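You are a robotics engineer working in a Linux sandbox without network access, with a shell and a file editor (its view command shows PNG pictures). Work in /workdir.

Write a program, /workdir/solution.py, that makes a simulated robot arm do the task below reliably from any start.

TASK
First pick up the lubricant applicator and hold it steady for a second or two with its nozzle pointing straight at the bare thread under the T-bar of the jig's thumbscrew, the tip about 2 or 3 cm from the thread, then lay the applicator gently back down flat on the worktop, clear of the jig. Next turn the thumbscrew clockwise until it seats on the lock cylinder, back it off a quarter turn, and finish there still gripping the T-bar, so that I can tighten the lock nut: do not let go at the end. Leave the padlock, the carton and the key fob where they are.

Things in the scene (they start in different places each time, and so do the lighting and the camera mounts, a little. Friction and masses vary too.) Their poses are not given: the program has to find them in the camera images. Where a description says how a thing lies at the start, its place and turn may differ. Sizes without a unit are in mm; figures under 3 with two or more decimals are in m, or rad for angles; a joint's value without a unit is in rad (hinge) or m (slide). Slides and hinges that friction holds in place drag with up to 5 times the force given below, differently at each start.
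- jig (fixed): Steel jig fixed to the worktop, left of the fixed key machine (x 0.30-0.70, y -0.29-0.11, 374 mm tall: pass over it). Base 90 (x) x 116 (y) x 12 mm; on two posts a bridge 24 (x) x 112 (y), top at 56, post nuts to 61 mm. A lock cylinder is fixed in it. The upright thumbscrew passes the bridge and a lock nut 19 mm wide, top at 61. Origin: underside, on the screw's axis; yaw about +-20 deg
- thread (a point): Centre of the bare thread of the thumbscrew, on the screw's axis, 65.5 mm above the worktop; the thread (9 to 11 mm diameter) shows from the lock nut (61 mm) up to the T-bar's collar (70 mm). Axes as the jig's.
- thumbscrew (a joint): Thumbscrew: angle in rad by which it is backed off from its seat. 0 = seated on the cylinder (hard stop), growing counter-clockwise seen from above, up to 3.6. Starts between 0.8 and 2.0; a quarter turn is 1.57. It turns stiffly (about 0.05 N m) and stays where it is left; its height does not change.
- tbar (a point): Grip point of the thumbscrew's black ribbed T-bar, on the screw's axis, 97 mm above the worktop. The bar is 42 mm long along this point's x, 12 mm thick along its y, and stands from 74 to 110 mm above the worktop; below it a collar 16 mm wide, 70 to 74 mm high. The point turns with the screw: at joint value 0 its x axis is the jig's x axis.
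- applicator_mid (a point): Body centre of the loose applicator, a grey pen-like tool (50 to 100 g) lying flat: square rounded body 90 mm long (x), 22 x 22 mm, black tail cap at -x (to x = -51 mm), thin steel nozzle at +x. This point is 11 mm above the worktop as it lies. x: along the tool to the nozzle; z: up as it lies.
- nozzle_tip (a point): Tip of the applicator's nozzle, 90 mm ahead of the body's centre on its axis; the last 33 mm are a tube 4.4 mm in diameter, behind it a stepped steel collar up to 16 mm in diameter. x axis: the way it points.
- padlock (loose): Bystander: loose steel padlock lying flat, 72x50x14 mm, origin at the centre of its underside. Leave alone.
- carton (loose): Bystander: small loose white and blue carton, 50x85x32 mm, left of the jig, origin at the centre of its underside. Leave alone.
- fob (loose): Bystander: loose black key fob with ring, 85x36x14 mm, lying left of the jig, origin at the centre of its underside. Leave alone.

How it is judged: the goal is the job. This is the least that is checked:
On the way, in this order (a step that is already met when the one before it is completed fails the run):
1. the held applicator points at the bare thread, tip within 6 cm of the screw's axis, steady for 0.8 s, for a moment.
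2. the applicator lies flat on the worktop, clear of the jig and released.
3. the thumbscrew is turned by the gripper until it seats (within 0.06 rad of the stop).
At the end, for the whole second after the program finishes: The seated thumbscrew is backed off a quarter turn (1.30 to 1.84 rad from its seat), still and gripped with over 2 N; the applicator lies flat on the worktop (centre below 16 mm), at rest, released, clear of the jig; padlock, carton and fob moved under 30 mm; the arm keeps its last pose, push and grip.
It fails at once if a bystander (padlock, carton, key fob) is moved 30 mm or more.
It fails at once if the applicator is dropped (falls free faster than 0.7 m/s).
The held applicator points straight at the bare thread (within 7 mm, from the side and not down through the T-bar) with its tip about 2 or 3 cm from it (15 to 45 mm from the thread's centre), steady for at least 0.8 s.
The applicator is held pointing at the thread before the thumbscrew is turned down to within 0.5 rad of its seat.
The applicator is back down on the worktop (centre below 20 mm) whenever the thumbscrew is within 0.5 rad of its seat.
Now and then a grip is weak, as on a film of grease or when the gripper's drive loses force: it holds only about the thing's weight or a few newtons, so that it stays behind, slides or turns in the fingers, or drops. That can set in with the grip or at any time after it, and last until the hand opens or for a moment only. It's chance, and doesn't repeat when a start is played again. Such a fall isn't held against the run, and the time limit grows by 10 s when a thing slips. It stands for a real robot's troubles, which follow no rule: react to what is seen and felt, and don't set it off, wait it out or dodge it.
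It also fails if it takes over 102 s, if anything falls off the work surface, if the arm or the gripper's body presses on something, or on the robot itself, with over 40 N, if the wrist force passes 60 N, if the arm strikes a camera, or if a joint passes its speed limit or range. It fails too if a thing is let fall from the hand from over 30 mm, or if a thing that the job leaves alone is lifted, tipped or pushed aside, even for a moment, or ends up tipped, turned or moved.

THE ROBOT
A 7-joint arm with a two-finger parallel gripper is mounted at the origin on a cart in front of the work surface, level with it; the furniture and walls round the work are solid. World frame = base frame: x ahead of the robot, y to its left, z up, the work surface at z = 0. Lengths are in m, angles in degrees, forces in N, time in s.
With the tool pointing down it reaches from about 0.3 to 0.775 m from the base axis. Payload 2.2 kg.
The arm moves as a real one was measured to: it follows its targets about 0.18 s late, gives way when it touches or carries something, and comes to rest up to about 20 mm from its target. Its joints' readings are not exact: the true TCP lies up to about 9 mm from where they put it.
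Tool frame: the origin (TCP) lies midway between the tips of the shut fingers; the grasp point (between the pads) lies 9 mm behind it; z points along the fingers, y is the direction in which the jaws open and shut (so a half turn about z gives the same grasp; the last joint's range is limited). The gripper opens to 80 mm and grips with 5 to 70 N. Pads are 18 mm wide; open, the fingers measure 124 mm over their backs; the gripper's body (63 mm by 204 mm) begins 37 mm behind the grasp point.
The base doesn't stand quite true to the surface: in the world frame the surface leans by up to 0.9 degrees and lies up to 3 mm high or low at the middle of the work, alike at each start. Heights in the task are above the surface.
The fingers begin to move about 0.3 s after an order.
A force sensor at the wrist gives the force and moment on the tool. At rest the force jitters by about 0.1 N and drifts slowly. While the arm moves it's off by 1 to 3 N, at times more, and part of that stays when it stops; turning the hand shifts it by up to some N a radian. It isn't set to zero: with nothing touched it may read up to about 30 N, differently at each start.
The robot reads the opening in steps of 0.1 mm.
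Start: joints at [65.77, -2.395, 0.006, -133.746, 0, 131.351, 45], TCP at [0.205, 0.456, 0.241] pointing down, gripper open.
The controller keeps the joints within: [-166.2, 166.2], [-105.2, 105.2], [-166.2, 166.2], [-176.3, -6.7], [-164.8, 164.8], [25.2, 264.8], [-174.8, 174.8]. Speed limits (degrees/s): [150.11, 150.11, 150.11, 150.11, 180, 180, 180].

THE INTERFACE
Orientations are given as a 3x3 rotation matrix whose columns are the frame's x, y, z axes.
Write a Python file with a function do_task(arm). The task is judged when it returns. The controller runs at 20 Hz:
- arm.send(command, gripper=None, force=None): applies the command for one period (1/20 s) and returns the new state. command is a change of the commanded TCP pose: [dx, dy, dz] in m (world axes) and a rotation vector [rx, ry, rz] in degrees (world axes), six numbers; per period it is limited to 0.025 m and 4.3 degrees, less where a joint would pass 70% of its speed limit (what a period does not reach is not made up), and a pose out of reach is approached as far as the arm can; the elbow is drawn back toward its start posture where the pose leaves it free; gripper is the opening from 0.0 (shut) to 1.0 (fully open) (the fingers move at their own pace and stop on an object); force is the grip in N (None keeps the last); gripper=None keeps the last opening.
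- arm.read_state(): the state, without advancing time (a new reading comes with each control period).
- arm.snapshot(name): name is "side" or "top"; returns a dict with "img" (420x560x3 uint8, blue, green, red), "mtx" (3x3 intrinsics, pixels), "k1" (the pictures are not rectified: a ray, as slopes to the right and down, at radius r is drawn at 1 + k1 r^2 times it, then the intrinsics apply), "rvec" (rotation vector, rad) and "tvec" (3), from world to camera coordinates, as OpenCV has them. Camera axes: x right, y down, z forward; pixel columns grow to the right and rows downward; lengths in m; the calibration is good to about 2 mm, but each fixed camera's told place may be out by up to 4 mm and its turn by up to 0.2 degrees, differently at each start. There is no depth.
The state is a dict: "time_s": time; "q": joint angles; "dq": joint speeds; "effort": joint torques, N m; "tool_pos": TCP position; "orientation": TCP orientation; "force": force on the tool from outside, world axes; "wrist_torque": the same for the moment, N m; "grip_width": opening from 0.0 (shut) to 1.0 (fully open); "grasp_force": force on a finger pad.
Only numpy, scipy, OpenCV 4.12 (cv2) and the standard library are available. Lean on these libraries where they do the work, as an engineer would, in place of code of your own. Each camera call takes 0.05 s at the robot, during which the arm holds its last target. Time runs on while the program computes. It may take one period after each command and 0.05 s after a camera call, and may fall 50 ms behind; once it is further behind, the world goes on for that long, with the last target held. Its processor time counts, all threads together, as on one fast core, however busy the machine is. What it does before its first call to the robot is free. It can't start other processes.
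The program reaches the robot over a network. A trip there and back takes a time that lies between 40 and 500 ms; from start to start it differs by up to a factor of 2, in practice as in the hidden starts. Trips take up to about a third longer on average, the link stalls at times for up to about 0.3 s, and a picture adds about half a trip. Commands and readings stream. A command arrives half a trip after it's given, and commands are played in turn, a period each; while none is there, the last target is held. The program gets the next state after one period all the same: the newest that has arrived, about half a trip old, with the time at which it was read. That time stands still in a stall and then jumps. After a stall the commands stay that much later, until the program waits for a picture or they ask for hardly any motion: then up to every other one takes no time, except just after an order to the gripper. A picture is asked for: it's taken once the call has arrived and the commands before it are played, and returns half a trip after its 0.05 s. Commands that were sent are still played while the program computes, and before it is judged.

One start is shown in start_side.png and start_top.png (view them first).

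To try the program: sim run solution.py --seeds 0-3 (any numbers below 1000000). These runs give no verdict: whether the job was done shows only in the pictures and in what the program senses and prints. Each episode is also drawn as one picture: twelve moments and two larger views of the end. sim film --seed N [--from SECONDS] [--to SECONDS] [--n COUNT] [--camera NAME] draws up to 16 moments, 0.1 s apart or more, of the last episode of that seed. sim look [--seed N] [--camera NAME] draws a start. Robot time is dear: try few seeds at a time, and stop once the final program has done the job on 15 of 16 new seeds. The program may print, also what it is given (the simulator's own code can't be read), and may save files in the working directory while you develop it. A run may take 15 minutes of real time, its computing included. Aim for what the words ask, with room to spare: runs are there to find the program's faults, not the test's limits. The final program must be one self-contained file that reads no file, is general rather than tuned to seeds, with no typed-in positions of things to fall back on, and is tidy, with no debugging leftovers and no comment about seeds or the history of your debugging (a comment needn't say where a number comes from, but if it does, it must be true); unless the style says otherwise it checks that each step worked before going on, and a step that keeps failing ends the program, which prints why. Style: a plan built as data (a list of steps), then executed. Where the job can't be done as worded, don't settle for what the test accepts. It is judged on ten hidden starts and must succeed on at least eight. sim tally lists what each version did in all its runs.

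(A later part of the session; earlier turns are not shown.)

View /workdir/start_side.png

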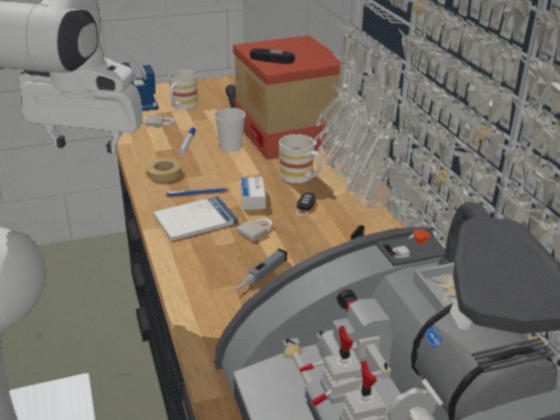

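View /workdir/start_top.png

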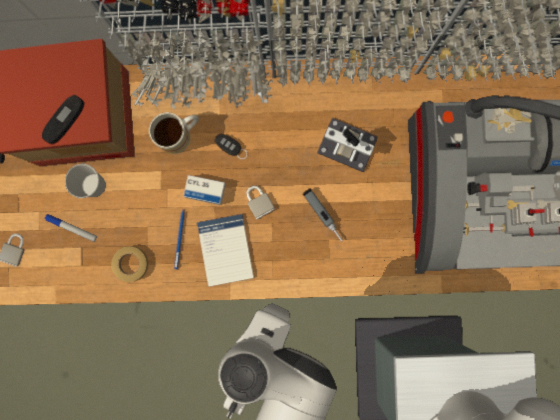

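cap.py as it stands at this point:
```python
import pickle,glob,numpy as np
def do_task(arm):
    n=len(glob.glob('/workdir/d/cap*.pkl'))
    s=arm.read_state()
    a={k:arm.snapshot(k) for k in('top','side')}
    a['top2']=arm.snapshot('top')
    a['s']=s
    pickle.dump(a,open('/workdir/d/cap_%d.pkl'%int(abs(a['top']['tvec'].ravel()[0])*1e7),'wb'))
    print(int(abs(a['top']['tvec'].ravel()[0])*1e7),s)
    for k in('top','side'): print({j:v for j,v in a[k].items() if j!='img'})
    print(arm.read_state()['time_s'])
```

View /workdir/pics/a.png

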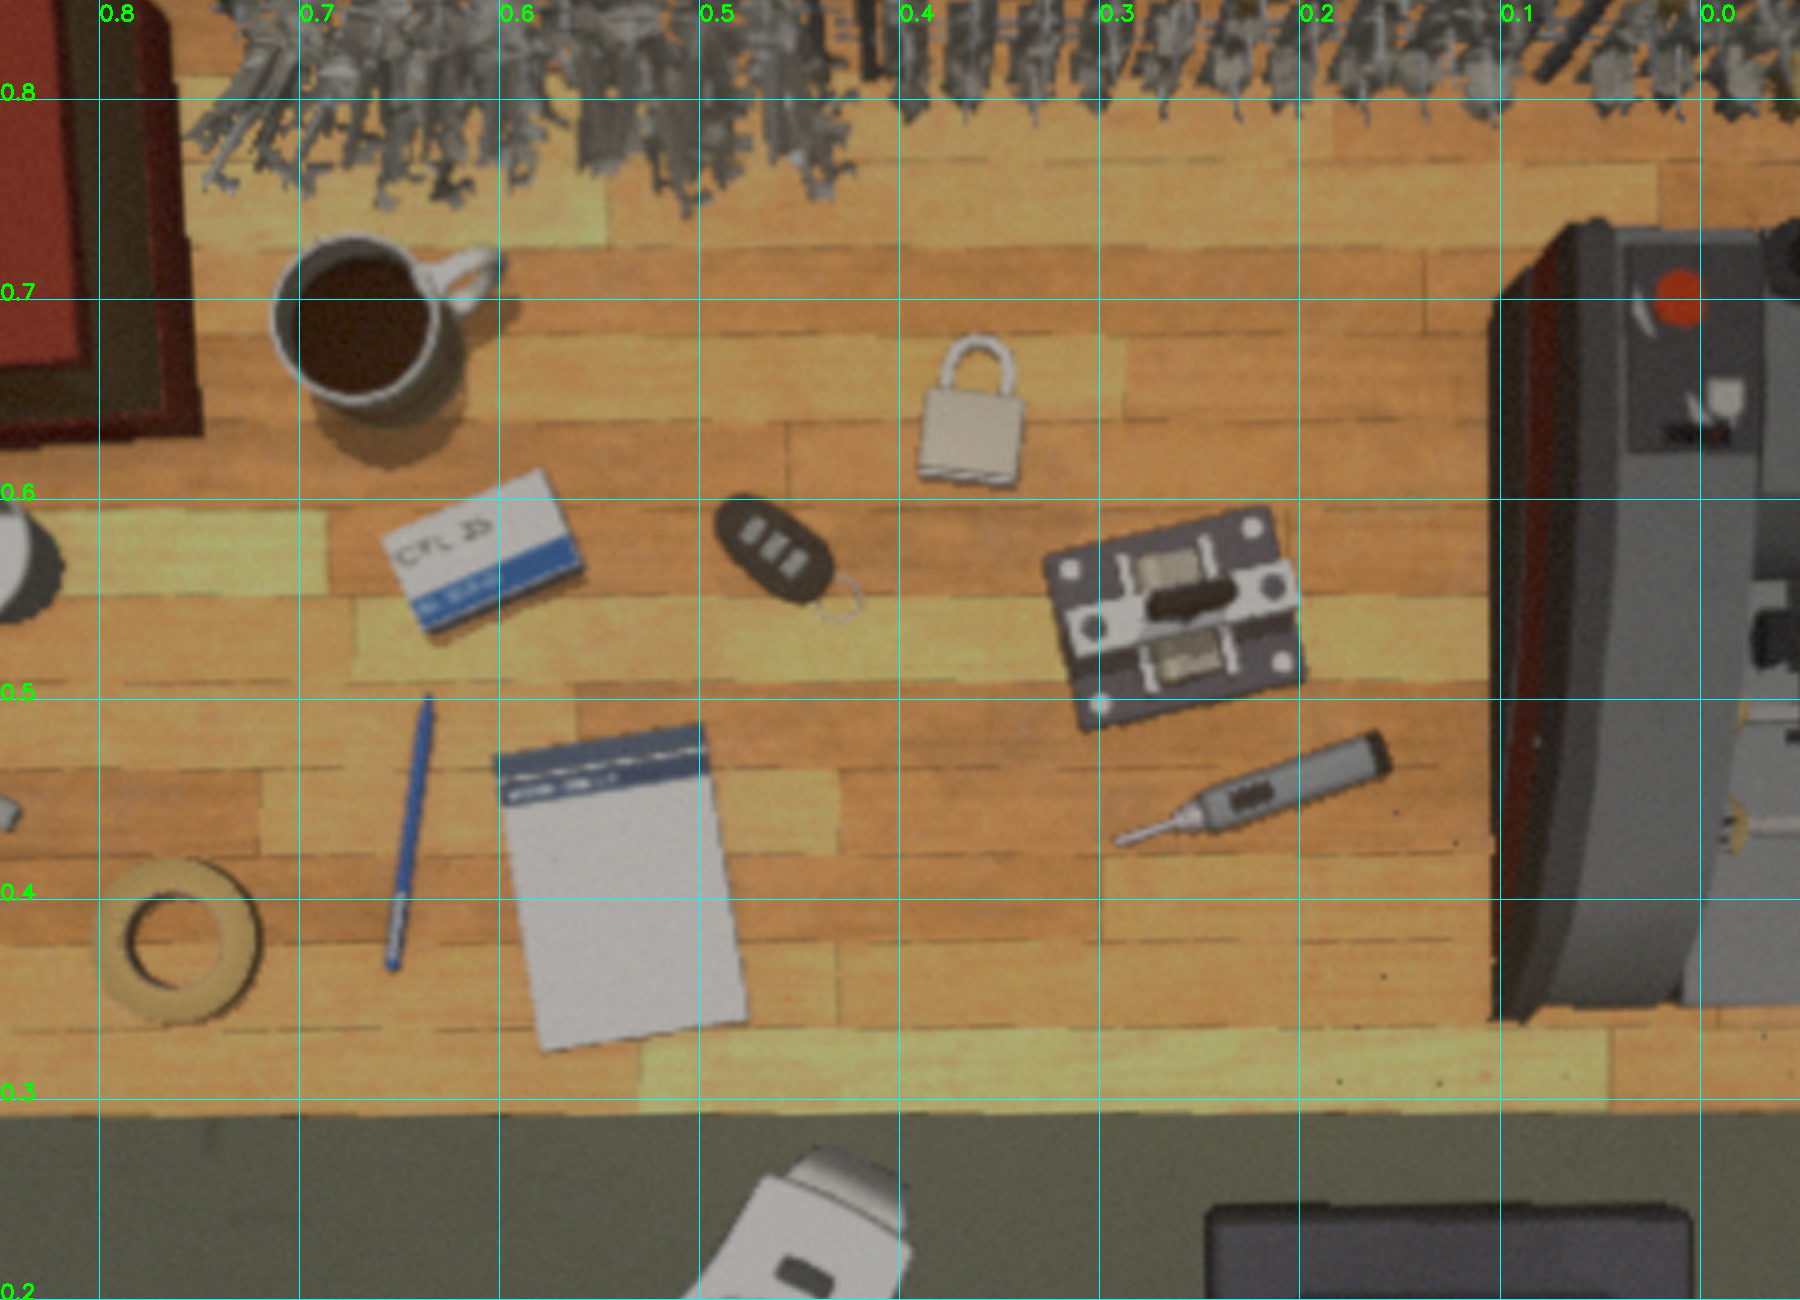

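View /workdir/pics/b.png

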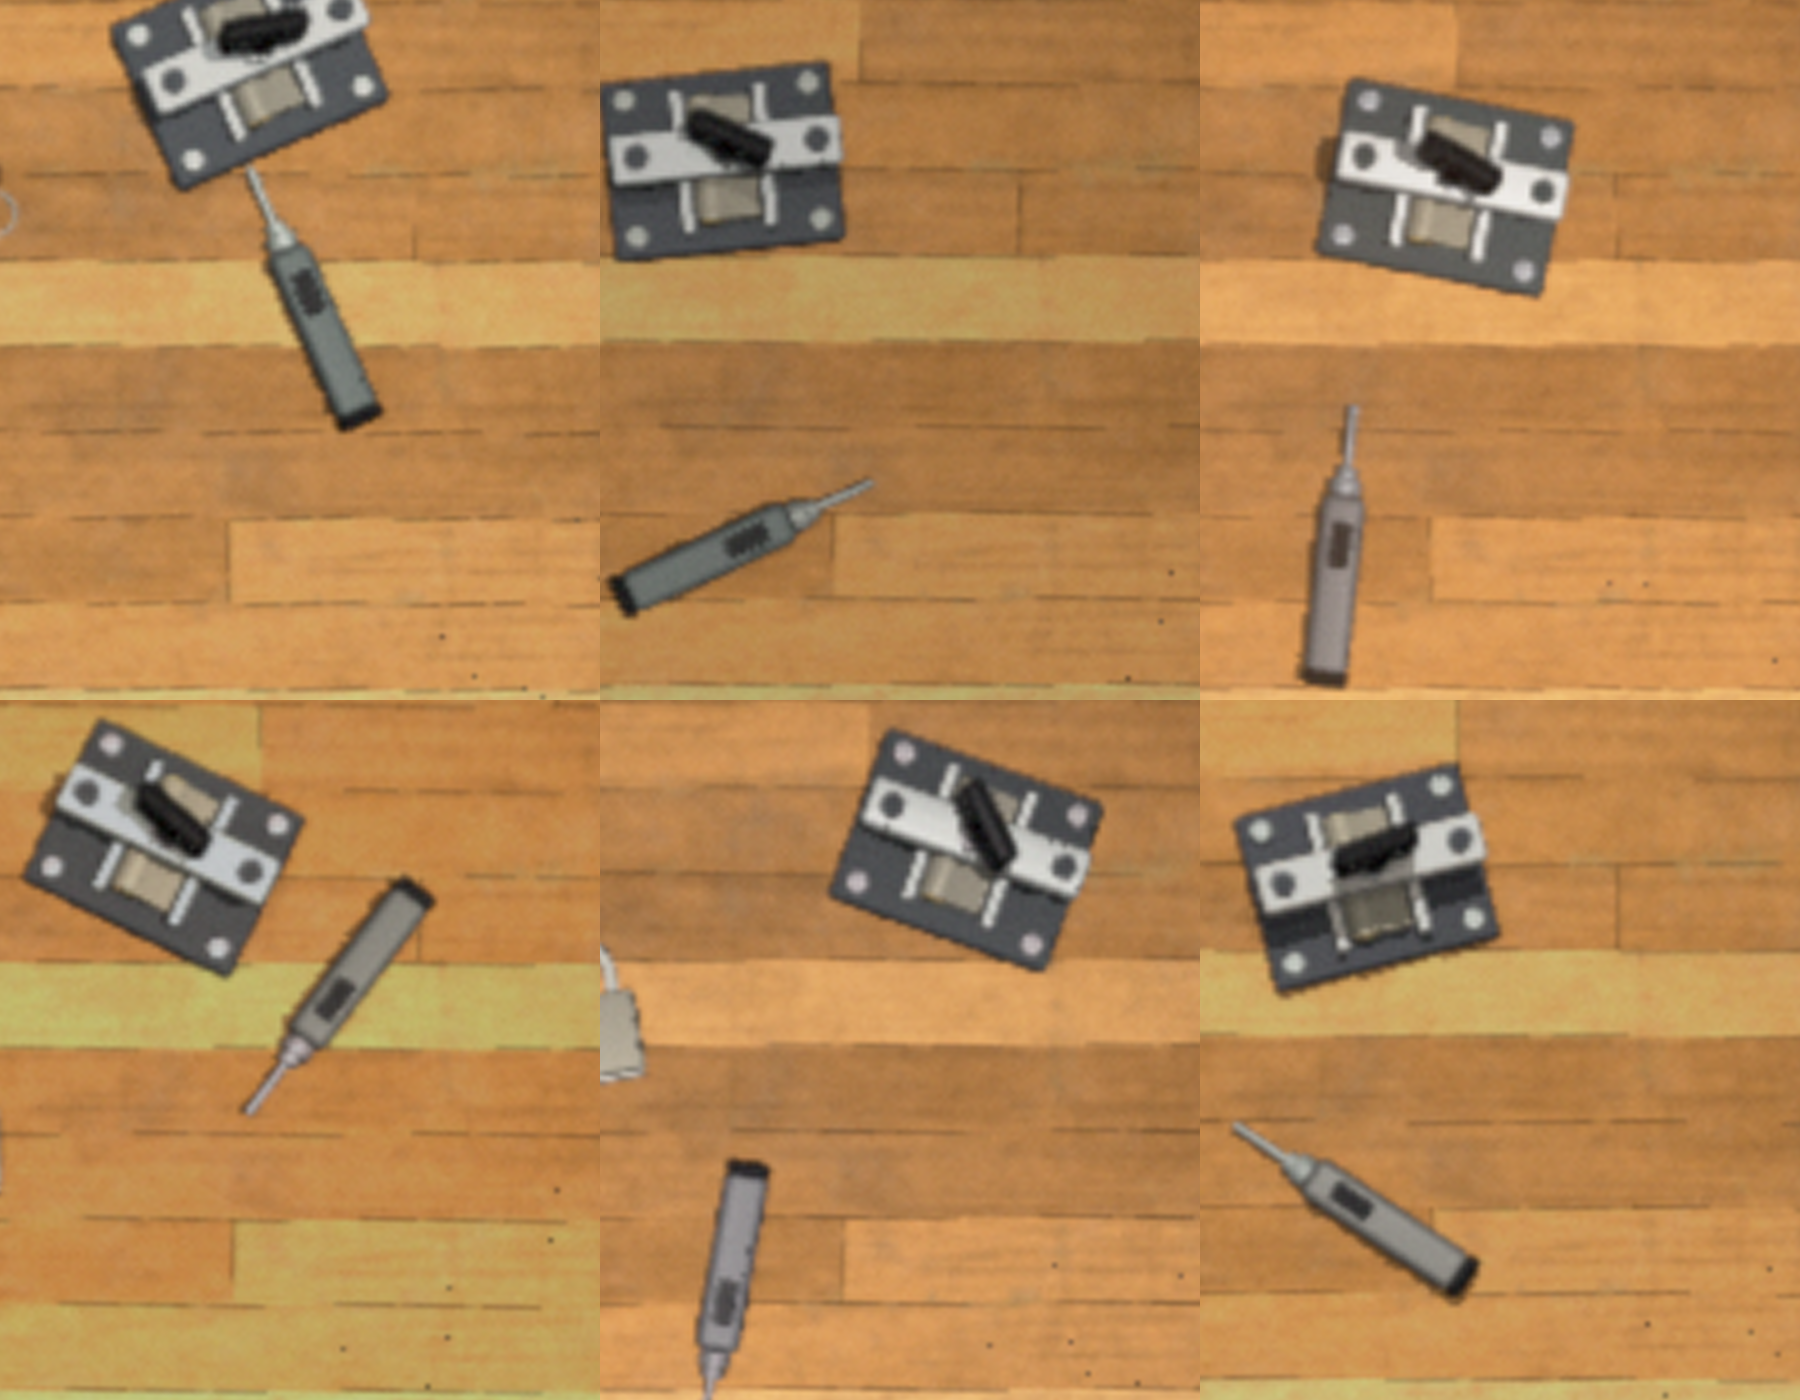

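```bash
cd /workdir; cat > cap.py <<'E'
import pickle
def do_task(arm):
    a={k:arm.snapshot(k) for k in('top','side')}
    pickle.dump(a,open('/workdir/d/cap_%d.pkl'%int(abs(a['top']['tvec'].ravel()[0])*1e7),'wb'))
    print('ID',int(abs(a['top']['tvec'].ravel()[0])*1e7))
E
sim run cap.py --seeds 14-43 | grep -E "^seed|ID" | paste - - | awk '{print $2,$NF}' > ids.txt
cat > vis.py <<'E'
import numpy as np, cv2
from scipy.optimize import least_squares
from scipy.special import expit
from scipy.spatial.transform import Rotation

def rot_z(a):
    return Rotation.from_rotvec([0,0,a]).as_matrix()

class View:
    """A picture with its calibration."""
    def __init__(self, shot, shift=(0,0,0)):
        self.img = shot["img"].astype(np.float32)
        self.mtx = np.asarray(shot["mtx"], float)
        self.k1 = float(shot["k1"])
        self.rot = cv2.Rodrigues(np.asarray(shot["rvec"], float))[0]
        self.eye = -self.rot.T @ np.ravel(shot["tvec"]) + shift
        blue, _, red = cv2.split(self.img)
        warmth = (red - blue) / (red + blue + 20)
        wood = np.median(self.sample(warmth, GRID))
        self.grey = np.clip(1.25 * (1 - warmth / wood) - 0.25, 0, 1).astype(np.float32)
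        self.light = self.img.mean(2) / np.median(self.sample(self.img.mean(2), GRID))

    def project(self, points):
        cam = (points - self.eye) @ self.rot.T
        slope = cam[..., :2] / cam[..., 2:]
        slope = slope * (1 + self.k1 * (slope ** 2).sum(-1, keepdims=True))
        return slope * np.diag(self.mtx)[:2] + self.mtx[:2, 2]

    def sample(self, layer, points):
        return cv2.remap(layer, self.project(points).astype(np.float32), None, cv2.INTER_LINEAR, borderMode=cv2.BORDER_REPLICATE)

    def pixels_near(self, points, margin):
        mask = np.zeros(self.grey.shape, np.uint8)
        hull = cv2.convexHull(np.round(self.project(np.asarray(points))).astype(np.int32))
        cv2.fillConvexPoly(mask, hull, 1)
        cv2.polylines(mask, [hull], True, 1, 2 * margin)
        rows, cols = np.nonzero(mask)
        slopes = cv2.undistortPoints(np.c_[cols, rows].astype(float)[:, None], self.mtx, np.array([self.k1, 0, 0, 0]))[:, 0]
        rays = np.c_[slopes, np.ones(len(rows))] @ self.rot
        return (rows, cols), rays / np.linalg.norm(rays, axis=1, keepdims=True)

CELL=0.002
def plane(x0,x1,y0,y1,z=0.,cell=CELL):
    x, y = np.meshgrid(np.arange(x0,x1,cell), np.arange(y0,y1,cell), indexing="ij")
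    return np.dstack([x, y, np.full_like(x, z)])
GRID = plane(.30,.74,.11,.62)
MAP = plane(.22,.78,.04,.70,0.011)

def box(x, y, hx, hy, blur=0.0007):
    return expit((hx - abs(x)) / blur) * expit((hy - abs(y)) / blur)
def disc(x, y, r, blur=0.0007):
    return expit((r - np.hypot(x, y)) / blur)

def best_match(layer, template, angles, half, allowed=None):
    """Best place and turn of template(x, y) on the map."""
    u = np.arange(-half, half + 1) * CELL
    x, y = np.meshgrid(u, u, indexing="ij")
    best = (-np.inf,)
    for a in angles:
        c, s = np.cos(a), np.sin(a)
        t = template(c * x + s * y, c * y - s * x).astype(np.float32)
        score = cv2.filter2D(layer, -1, t, borderType=cv2.BORDER_REPLICATE)
        i, j = np.unravel_index(np.argmax(score), score.shape)
        best = max(best, (score[i, j], *MAP[i, j, :2], a))
    return best

def jig_layers(view, rays, pose):
    x0, y0, yaw, turn = pose
    def at(z, a=yaw):
        p = view.eye[:2] + rays[:, :2] * ((z - view.eye[2]) / rays[:, 2:]) - [x0, y0]
        return (p @ rot_z(a)[:2, :2]).T
    x, y = at(0.012)
    yield np.maximum(box(x, y, .045, .058), box(*at(0.), .045, .058))
    x, y = at(0.014)
    yield disc(abs(x) - .034, abs(y) - .047, .005)
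    x, y = at(0.022)
    yield box(x, abs(y) - .0205, .034, .0025)
    yield box(*at(0.03), .030, .015)
    yield box(*at(0.055), .012, .056)
    x, y = at(0.060)
    yield disc(x, abs(y) - .044, .0065)
    yield np.max([box(*at(z, yaw + turn), h, .006) for z, h in ((.078, .014), (.092, .021), (.106, .019))], 0)

def fit_jig(view, pose):
    corners = [[*(pose[:2] + rot_z(pose[2])[:2, :2] @ [i * .045, j * .058]), z] for i in (-1, 1) for j in (-1, 1) for z in (0, .056)]
    px, rays = view.pixels_near(corners, 3)
    seen = np.c_[view.light[px], view.grey[px]]
    def residual(p):
        share = np.ones((len(rays), 1))
        for cover in jig_layers(view, rays, p):
            share = np.c_[share * (1 - cover[:, None]), cover]
        return (share @ np.linalg.solve(share.T @ share + 1e-6*np.eye(8), share.T @ seen) - seen).ravel()
    start = min(([*pose[:3], t] for t in np.arange(.6, 2.3, .2)), key=lambda p: np.square(residual(p)).sum())
    fit = least_squares(residual, start, x_scale=[.001, .001, .02, .05], loss="soft_l1", f_scale=.15, xtol=1e-4, ftol=1e-4, max_nfev=20)
    return fit.x, np.std(fit.fun) / np.std(seen - seen.mean(0))

def find_jig(view):
    dark = view.sample(view.grey * np.clip(1.3 - view.light, 0, 1), MAP)
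    dark[~INSIDE] = 0
    def template(x, y):
        base = box(x, y, .045, .058)
        return base * (1 - box(x, y, .014, .06)) * (1-box(x,y,.034,.023)) - (box(x, y, .055, .068) - base)
    score, *pose = best_match(dark, template, np.radians(np.arange(-48, 49, 6)), 45)
    return fit_jig(view, np.array(pose))
INSIDE=(MAP[...,0]>.29)&(MAP[...,0]<.74)&(MAP[...,1]>.112)

SECTIONS = ((-.051, .045, .0112), (.045, .051, .008), (.051, .057, .0055), (.057, .090, .0022))
def applicator_cover(along, across, blur=.0007):
    return np.clip(sum(box(along - (a + b) / 2, across, (b - a) / 2, r, blur) for a, b, r in SECTIONS), 0, 1)

def ray_coordinates(view, rays, centre, axis):
    """Where each ray passes the axis: distance along it from the centre, and across it."""
    normal = np.cross(rays, axis)
    sine = np.linalg.norm(normal, axis=1)
    gap = view.eye - centre
    return (gap @ axis - (rays @ gap) * (rays @ axis)) / sine ** 2, normal @ gap / sine

def find_applicator(view, jig):
    grey = view.sample(view.grey, MAP)
    local = (MAP[..., :2] - jig[:2]) @ rot_z(jig[2])[:2, :2]
    grey[~INSIDE | (box(local[..., 0], local[..., 1], .048, .062) > .5)] = 0.3
    def template(x, y):
        tool = applicator_cover(x, y)
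        return np.where(x > .057, 3, 1) * tool - 0.9 * (box(x - .018, y, .08, .022) - tool)
    score, x, y, yaw = best_match(grey, template, np.radians(np.arange(0, 360, 6)), 50)
    axis = rot_z(yaw)[:, 0]
    centre = np.array([x, y, .011])
    px, rays = view.pixels_near([centre - .051 * axis, centre + .09 * axis], 9)
    def residual(p):
        return applicator_cover(*ray_coordinates(view, rays, np.r_[p[:2], .011], rot_z(p[2])[:, 0])) - view.grey[px]
    fit = least_squares(residual, [x, y, yaw], x_scale=[.001, .001, .02], loss="soft_l1", f_scale=.2, xtol=1e-4, ftol=1e-4, max_nfev=20)
    return fit.x, score, np.std(fit.fun)
E
cat > t1.py <<'E'
from vis import *
import pickle,glob,time
fs=sorted(glob.glob('d/cap_*.pkl'));ids={l.split()[1]:l.split()[0] for l in open('ids.txt')}
T=[];R={}
for f in fs:
    a=pickle.load(open(f,'rb'));t=time.process_time();v=View(a['top']);j,q=find_jig(v);t1=time.process_time();p,s,r=find_applicator(v,j)
    rel=rot_z(p[2])[:2,:2].T@(j[:2]-p[:2]);R[f]=(j,p)
    print(f[6:13],ids.get(f[6:13]),j.round(3),'%.2f'%q,p.round(3),'%.0f %.2f'%(s,r),rel.round(3),'%.2f %.2f'%(t1-t,time.process_time()-t1))
    im=cv2.resize(a['top']['img'],None,fx=2,fy=2,interpolation=cv2.INTER_CUBIC)
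    def L(P,c): cv2.polylines(im,[((v.project(np.array(P))*2+.5)*16).astype('i4')],True,c,1,16,4)
    for hx,hy,z,an in((.045,.058,.012,j[2]),(.012,.056,.056,j[2]),(.021,.006,.1,j[2]+j[3])): L([np.r_[j[:2],z]+rot_z(an)@[i*hx,k*hy,0] for i,k in((1,1),(1,-1),(-1,-1),(-1,1))],(0,255,0))
    L([np.r_[p[:2],.011]+rot_z(p[2])@[i,k,0] for i,k in((-.051,.011),(.045,.011),(.09,0),(.045,-.011),(-.051,-.011))],(255,0,0))
    T.append(im[200:560,500:860])
pickle.dump(R,open('d/R.pkl','wb'))
cv2.imwrite('pics/a.png',np.vstack([np.hstack(T[i:i+5]) for i in range(0,20,5)]))
E
python3 t1.py
```

View /workdir/pics/a.png

```text
3681833 23: [ 0.635  0.231 -0.045  0.813] 0.36 [0.43  0.285 3.647] 453 0.10 [-0.153  0.146] 0.32 0.45
3723223 27: [ 0.656  0.297 -0.211  1.55 ] 0.38 [0.449 0.263 1.21 ] 497 0.07 [ 0.105 -0.182] 0.29 0.46
3770537 25: [0.588 0.302 0.043 1.237] 0.35 [0.439 0.342 3.696] 385 0.15 [-0.105  0.113] 0.31 0.46
3788792 42: [ 0.644  0.281 -0.006  1.755] 0.39 [0.494 0.327 5.686] 438 0.13 [0.15  0.047] 0.28 0.45
3806885 21: [ 0.583  0.248 -0.154  1.332] 0.41 [0.399 0.414 0.215] 450 0.12 [ 0.144 -0.201] 0.38 0.48
3826188 None [0.54  0.263 0.224 1.58 ] 0.34 [0.457 0.209 1.9  ] 482 0.13 [ 0.024 -0.096] 0.27 0.45
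3831402 None [0.648 0.295 0.411 1.386] 0.33 [0.516 0.26  0.421] 511 0.26 [ 0.135 -0.022] 0.27 0.45
3868601 None [0.599 0.359 0.098 1.048] 0.33 [0.403 0.364 5.143] 528 0.11 [0.086 0.176] 0.28 0.45
3919972 20: [0.612 0.344 0.27  1.371] 0.40 [0.419 0.261 5.646] 385 0.17 [0.106 0.181] 0.32 0.44
3926692 31: [0.639 0.306 0.172 1.938] 0.42 [0.461 0.325 0.763] 467 0.09 [ 0.116 -0.137] 0.30 0.46
3954957 35: [ 0.574  0.324 -0.337  1.052] 0.34 [0.39  0.301 0.505] 390 0.16 [ 0.172 -0.068] 0.28 0.45
3957096 None [ 0.586  0.297 -0.195  1.252] 0.36 [0.39  0.353 6.177] 420 0.14 [ 0.201 -0.034] 0.30 0.45
3967757 28: [0.592 0.368 0.266 1.487] 0.37 [0.437 0.38  3.654] 544 0.08 [-0.129  0.087] 0.28 0.45
3968975 30: [ 0.518  0.237 -0.297  0.954] 0.41 [0.395 0.345 4.469] 485 0.10 [0.075 0.146] 0.29 0.46
3980773 41: [0.62  0.305 0.339 1.078] 0.38 [0.511 0.4   4.769] 379 0.14 [0.102 0.103] 0.28 0.48
3985675 22: [0.512 0.25  0.027 1.664] 0.28 [0.475 0.378 2.981] 445 0.11 [-0.057  0.12 ] 0.30 0.47
3999340 32: [0.599 0.33  0.246 1.55 ] 0.28 [0.457 0.245 2.71 ] 534 0.10 [-0.093 -0.136] 0.28 0.47
3999448 37: [0.622 0.233 0.38  1.406] 0.33 [0.486 0.26  2.576] 494 0.09 [-0.129 -0.05 ] 0.31 0.47
4004371 None [ 0.636  0.236 -0.626  2.011] 0.38 [0.496 0.272 2.622] 538 0.09 [-0.14  -0.038] 0.27 0.48
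4015489 26: [0.602 0.214 0.016 1.091] 0.31 [0.343 0.371 4.36 ] 442 0.12 [0.058 0.298] 0.32 0.52
4020213 40: [ 0.542  0.246 -0.212  1.188] 0.34 [0.503 0.381 3.207] 445 0.11 [-0.03   0.138] 0.29 0.47
4043652 29: [ 0.565  0.419 -0.259  1.943] 0.32 [0.493 0.27  0.485] 449 0.11 [0.133 0.099] 0.33 0.55
4050538 None [ 0.65   0.294 -0.167  1.73 ] 0.39 [0.528 0.317 3.631] 471 0.09 [-0.097  0.077] 0.36 0.66
4067746 16: [0.557 0.405 0.404 0.857] 0.35 [0.433 0.194 1.349] 523 0.08 [ 0.233 -0.075] 0.39 0.66
4074435 None [ 0.651  0.234 -0.41   1.66 ] 0.34 [0.45  0.329 4.751] 425 0.12 [0.103 0.197] 0.43 0.64
4085473 34: [ 0.65   0.195 -0.012  0.841] 0.41 [0.533 0.287 0.357] 336 0.18 [ 0.077 -0.127] 0.29 0.48
4093185 None [ 0.595  0.24  -0.235  1.657] 0.33 [0.52  0.321 4.289] 524 0.10 [0.044 0.102] 0.38 0.66
4096316 None [ 0.606  0.338 -0.451  1.304] 0.34 [0.545 0.243 2.492] 453 0.12 [ 0.009 -0.113] 0.39 0.56
4107485 38: [ 0.676  0.225 -0.02   1.875] 0.37 [0.461 0.247 3.836] 440 0.14 [-0.15   0.154] 0.30 0.46
4108584 None [ 0.605  0.237 -0.345  0.786] 0.32 [0.398 0.354 2.963] 490 0.11 [-0.225  0.079] 0.28 0.45
4111684 19: [ 0.624  0.254 -0.043  1.512] 0.35 [0.407 0.295 0.133] 453 0.12 [ 0.209 -0.069] 0.26 0.46
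4135533 None [0.591 0.336 0.245 1.729] 0.36 [0.419 0.329 0.984] 460 0.09 [ 0.101 -0.14 ] 0.28 0.44
4137656 15: [ 0.535  0.284 -0.218  0.887] 0.36 [0.4   0.377 1.58 ] 432 0.15 [-0.095 -0.134] 0.28 0.47
4138322 None [ 0.662  0.255 -0.144  1.213] 0.34 [0.385 0.249 6.139] 497 0.08 [0.274 0.046] 0.30 0.47
4140222 43: [0.598 0.331 0.178 1.405] 0.30 [0.405 0.237 5.359] 464 0.10 [0.041 0.211] 0.28 0.56
4156861 17: [ 0.635  0.266 -0.29   0.965] 0.39 [0.364 0.236 5.451] 368 0.18 [0.161 0.221] 0.31 0.57
4160214 36: [ 0.504  0.317 -0.357  1.952] 0.34 [0.392 0.305 4.708] 424 0.15 [-0.012  0.112] 0.32 0.55
4177660 24: [ 0.602  0.215 -0.088  1.815] 0.37 [0.437 0.381 1.809] 463 0.13 [-0.2   -0.121] 0.34 0.47
4178451 None [0.601 0.387 0.31  1.369] 0.40 [0.51  0.351 5.173] 450 0.09 [0.008 0.097] 0.28 0.46
4188421 14: [ 0.655  0.287 -0.224  1.753] 0.33 [0.49  0.363 5.124] 524 0.07 [0.135 0.121] 0.28 0.46
4190737 39: [ 0.502  0.28  -0.03   1.848] 0.29 [0.475 0.398 5.983] 517 0.10 [ 0.061 -0.105] 0.27 0.48
4191743 None [ 0.618  0.337 -0.596  1.092] 0.32 [0.413 0.353 2.767] 425 0.12 [-0.197 -0.06 ] 0.28 0.46
4195650 33: [ 0.568  0.384 -0.56   2.   ] 0.33 [0.489 0.182 5.826] 513 0.08 [-0.019  0.216] 0.27 0.46
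4206149 18: [ 0.592  0.316 -0.175  0.941] 0.32 [0.452 0.34  5.676] 488 0.12 [0.129 0.061] 0.27 0.45
```

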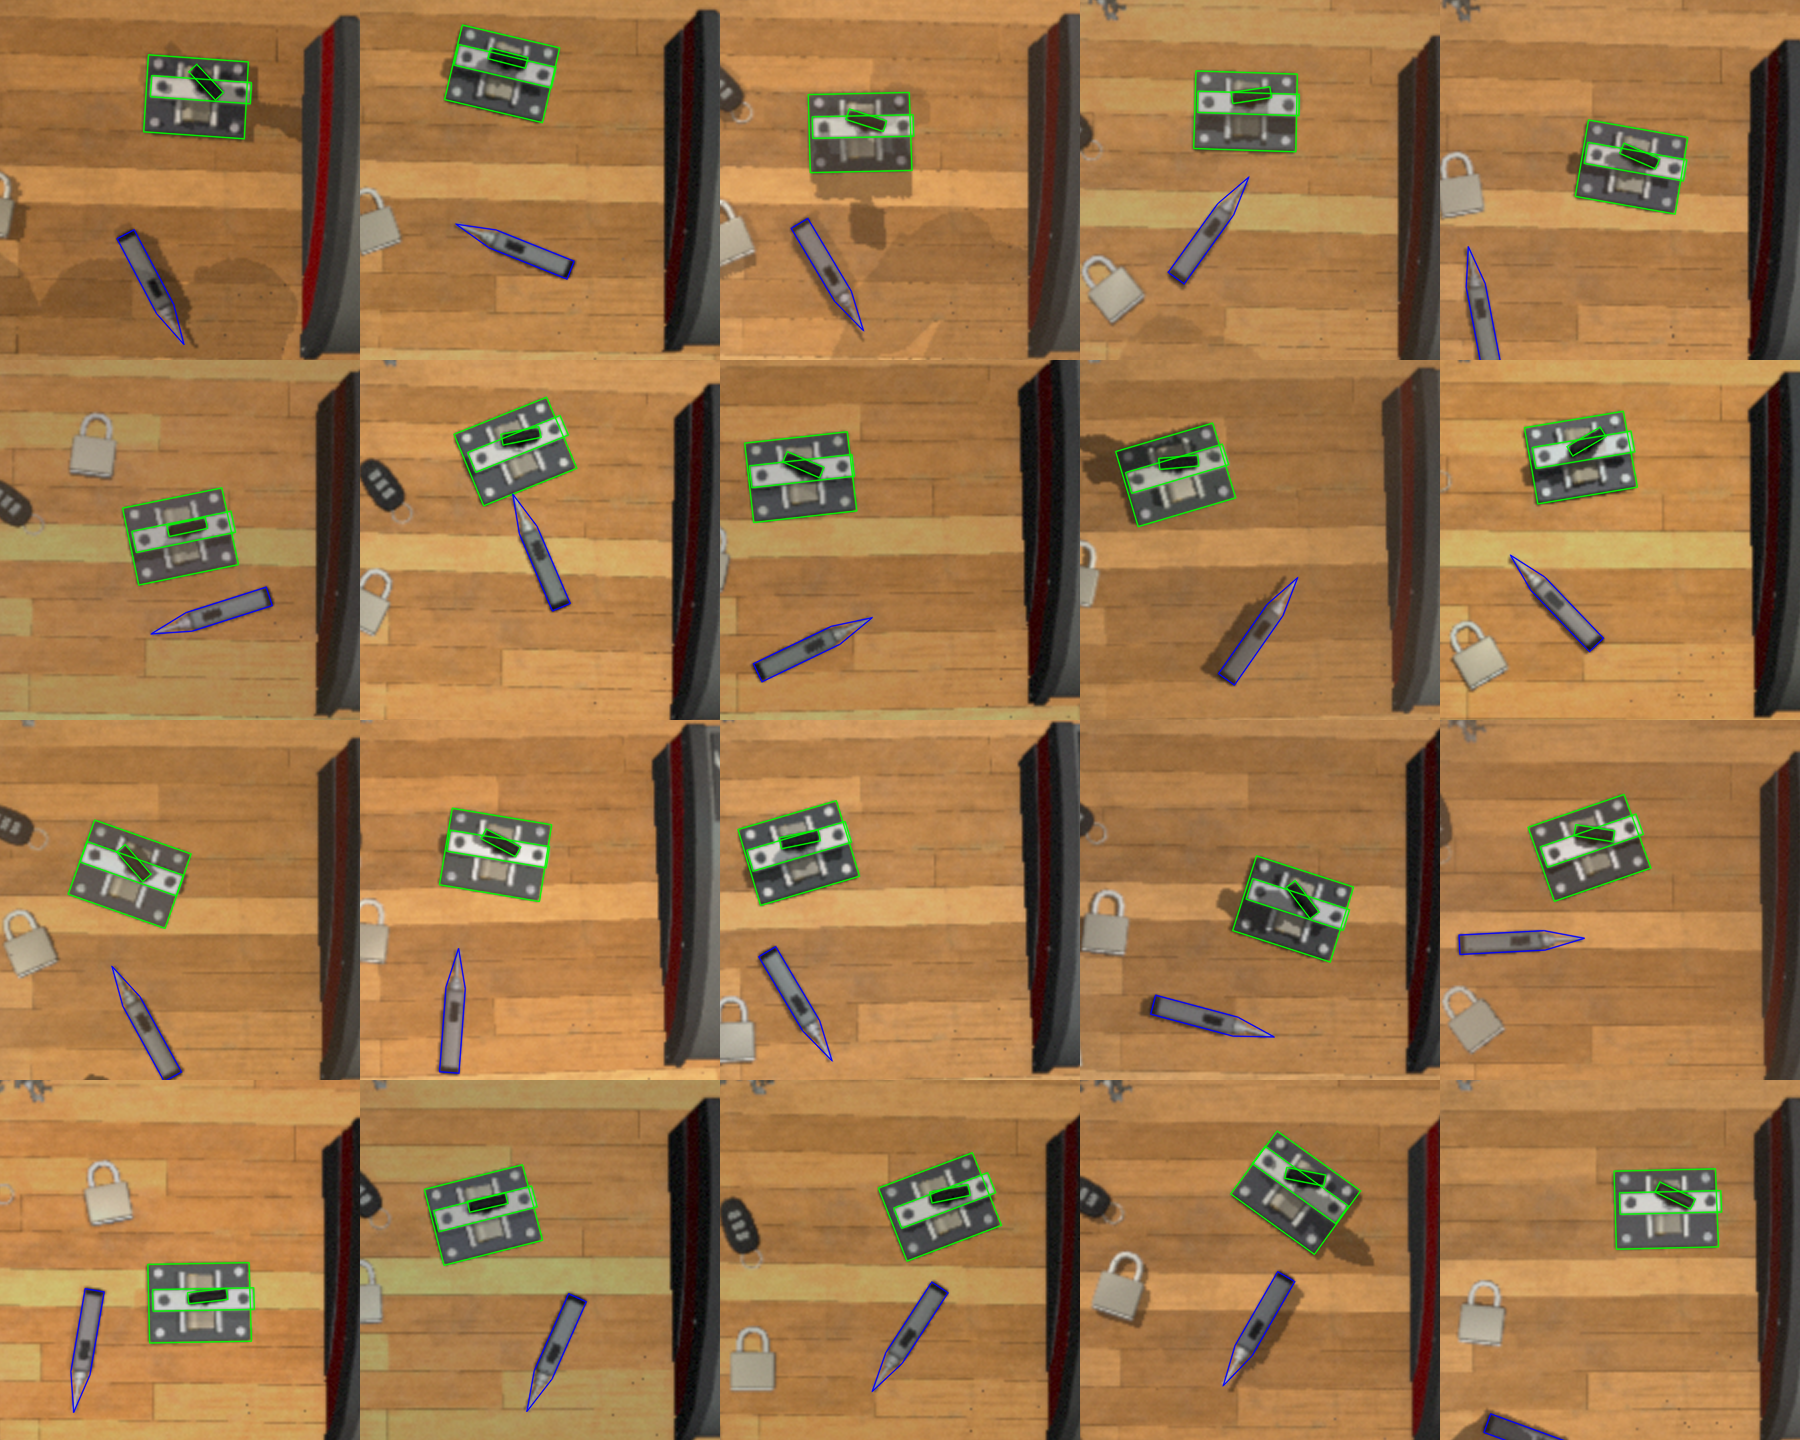

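```bash
cd /workdir; cat > t2.py <<'E'
from vis import *
import pickle,glob,time
fs=sorted(glob.glob('d/cap_*.pkl'))
A=[pickle.load(open(f,'rb')) for f in fs]
V=[(View(a['top']),View(a['side'])) for a in A]
# mean images on the plane y=const, seen from each camera
out=[]
for y in(.105,.09):
  x,z=np.meshgrid(np.arange(.25,.80,.0007),np.arange(.32,-.01,-.0007));P=np.dstack([x,x*0+y,z]);row=[]
  for k in(0,1):
    m=np.mean([v[k].sample(v[k].img,P) for v in V],0)*1.5
    for zz in np.arange(0,.31,.05): cv2.line(m,(0,int((.32-zz)/.0007)),(800,int((.32-zz)/.0007)),(255,255,0))
    for xx in np.arange(.3,.8,.1): cv2.line(m,(int((xx-.25)/.0007),0),(int((xx-.25)/.0007),800),(255,255,0))
    row.append(m)
  out.append(np.hstack(row))
cv2.imwrite('pics/a.png',np.vstack(out))
P=plane(.26,.74,.1,.9,0,.001)[::-1,::-1]
cv2.imwrite('pics/b.png',np.vstack([np.hstack([v[k].sample(v[k].img,P) for k in(0,1)]) for v in V[:3]]))
E
python3 t2.py
```

View /workdir/pics/a.png

View /workdir/pics/b.png

```text
[ WARN:0@14.101] global loadsave.cpp:1063 imwrite_ Unsupported depth image for selected encoder is fallbacked to CV_8U.
```

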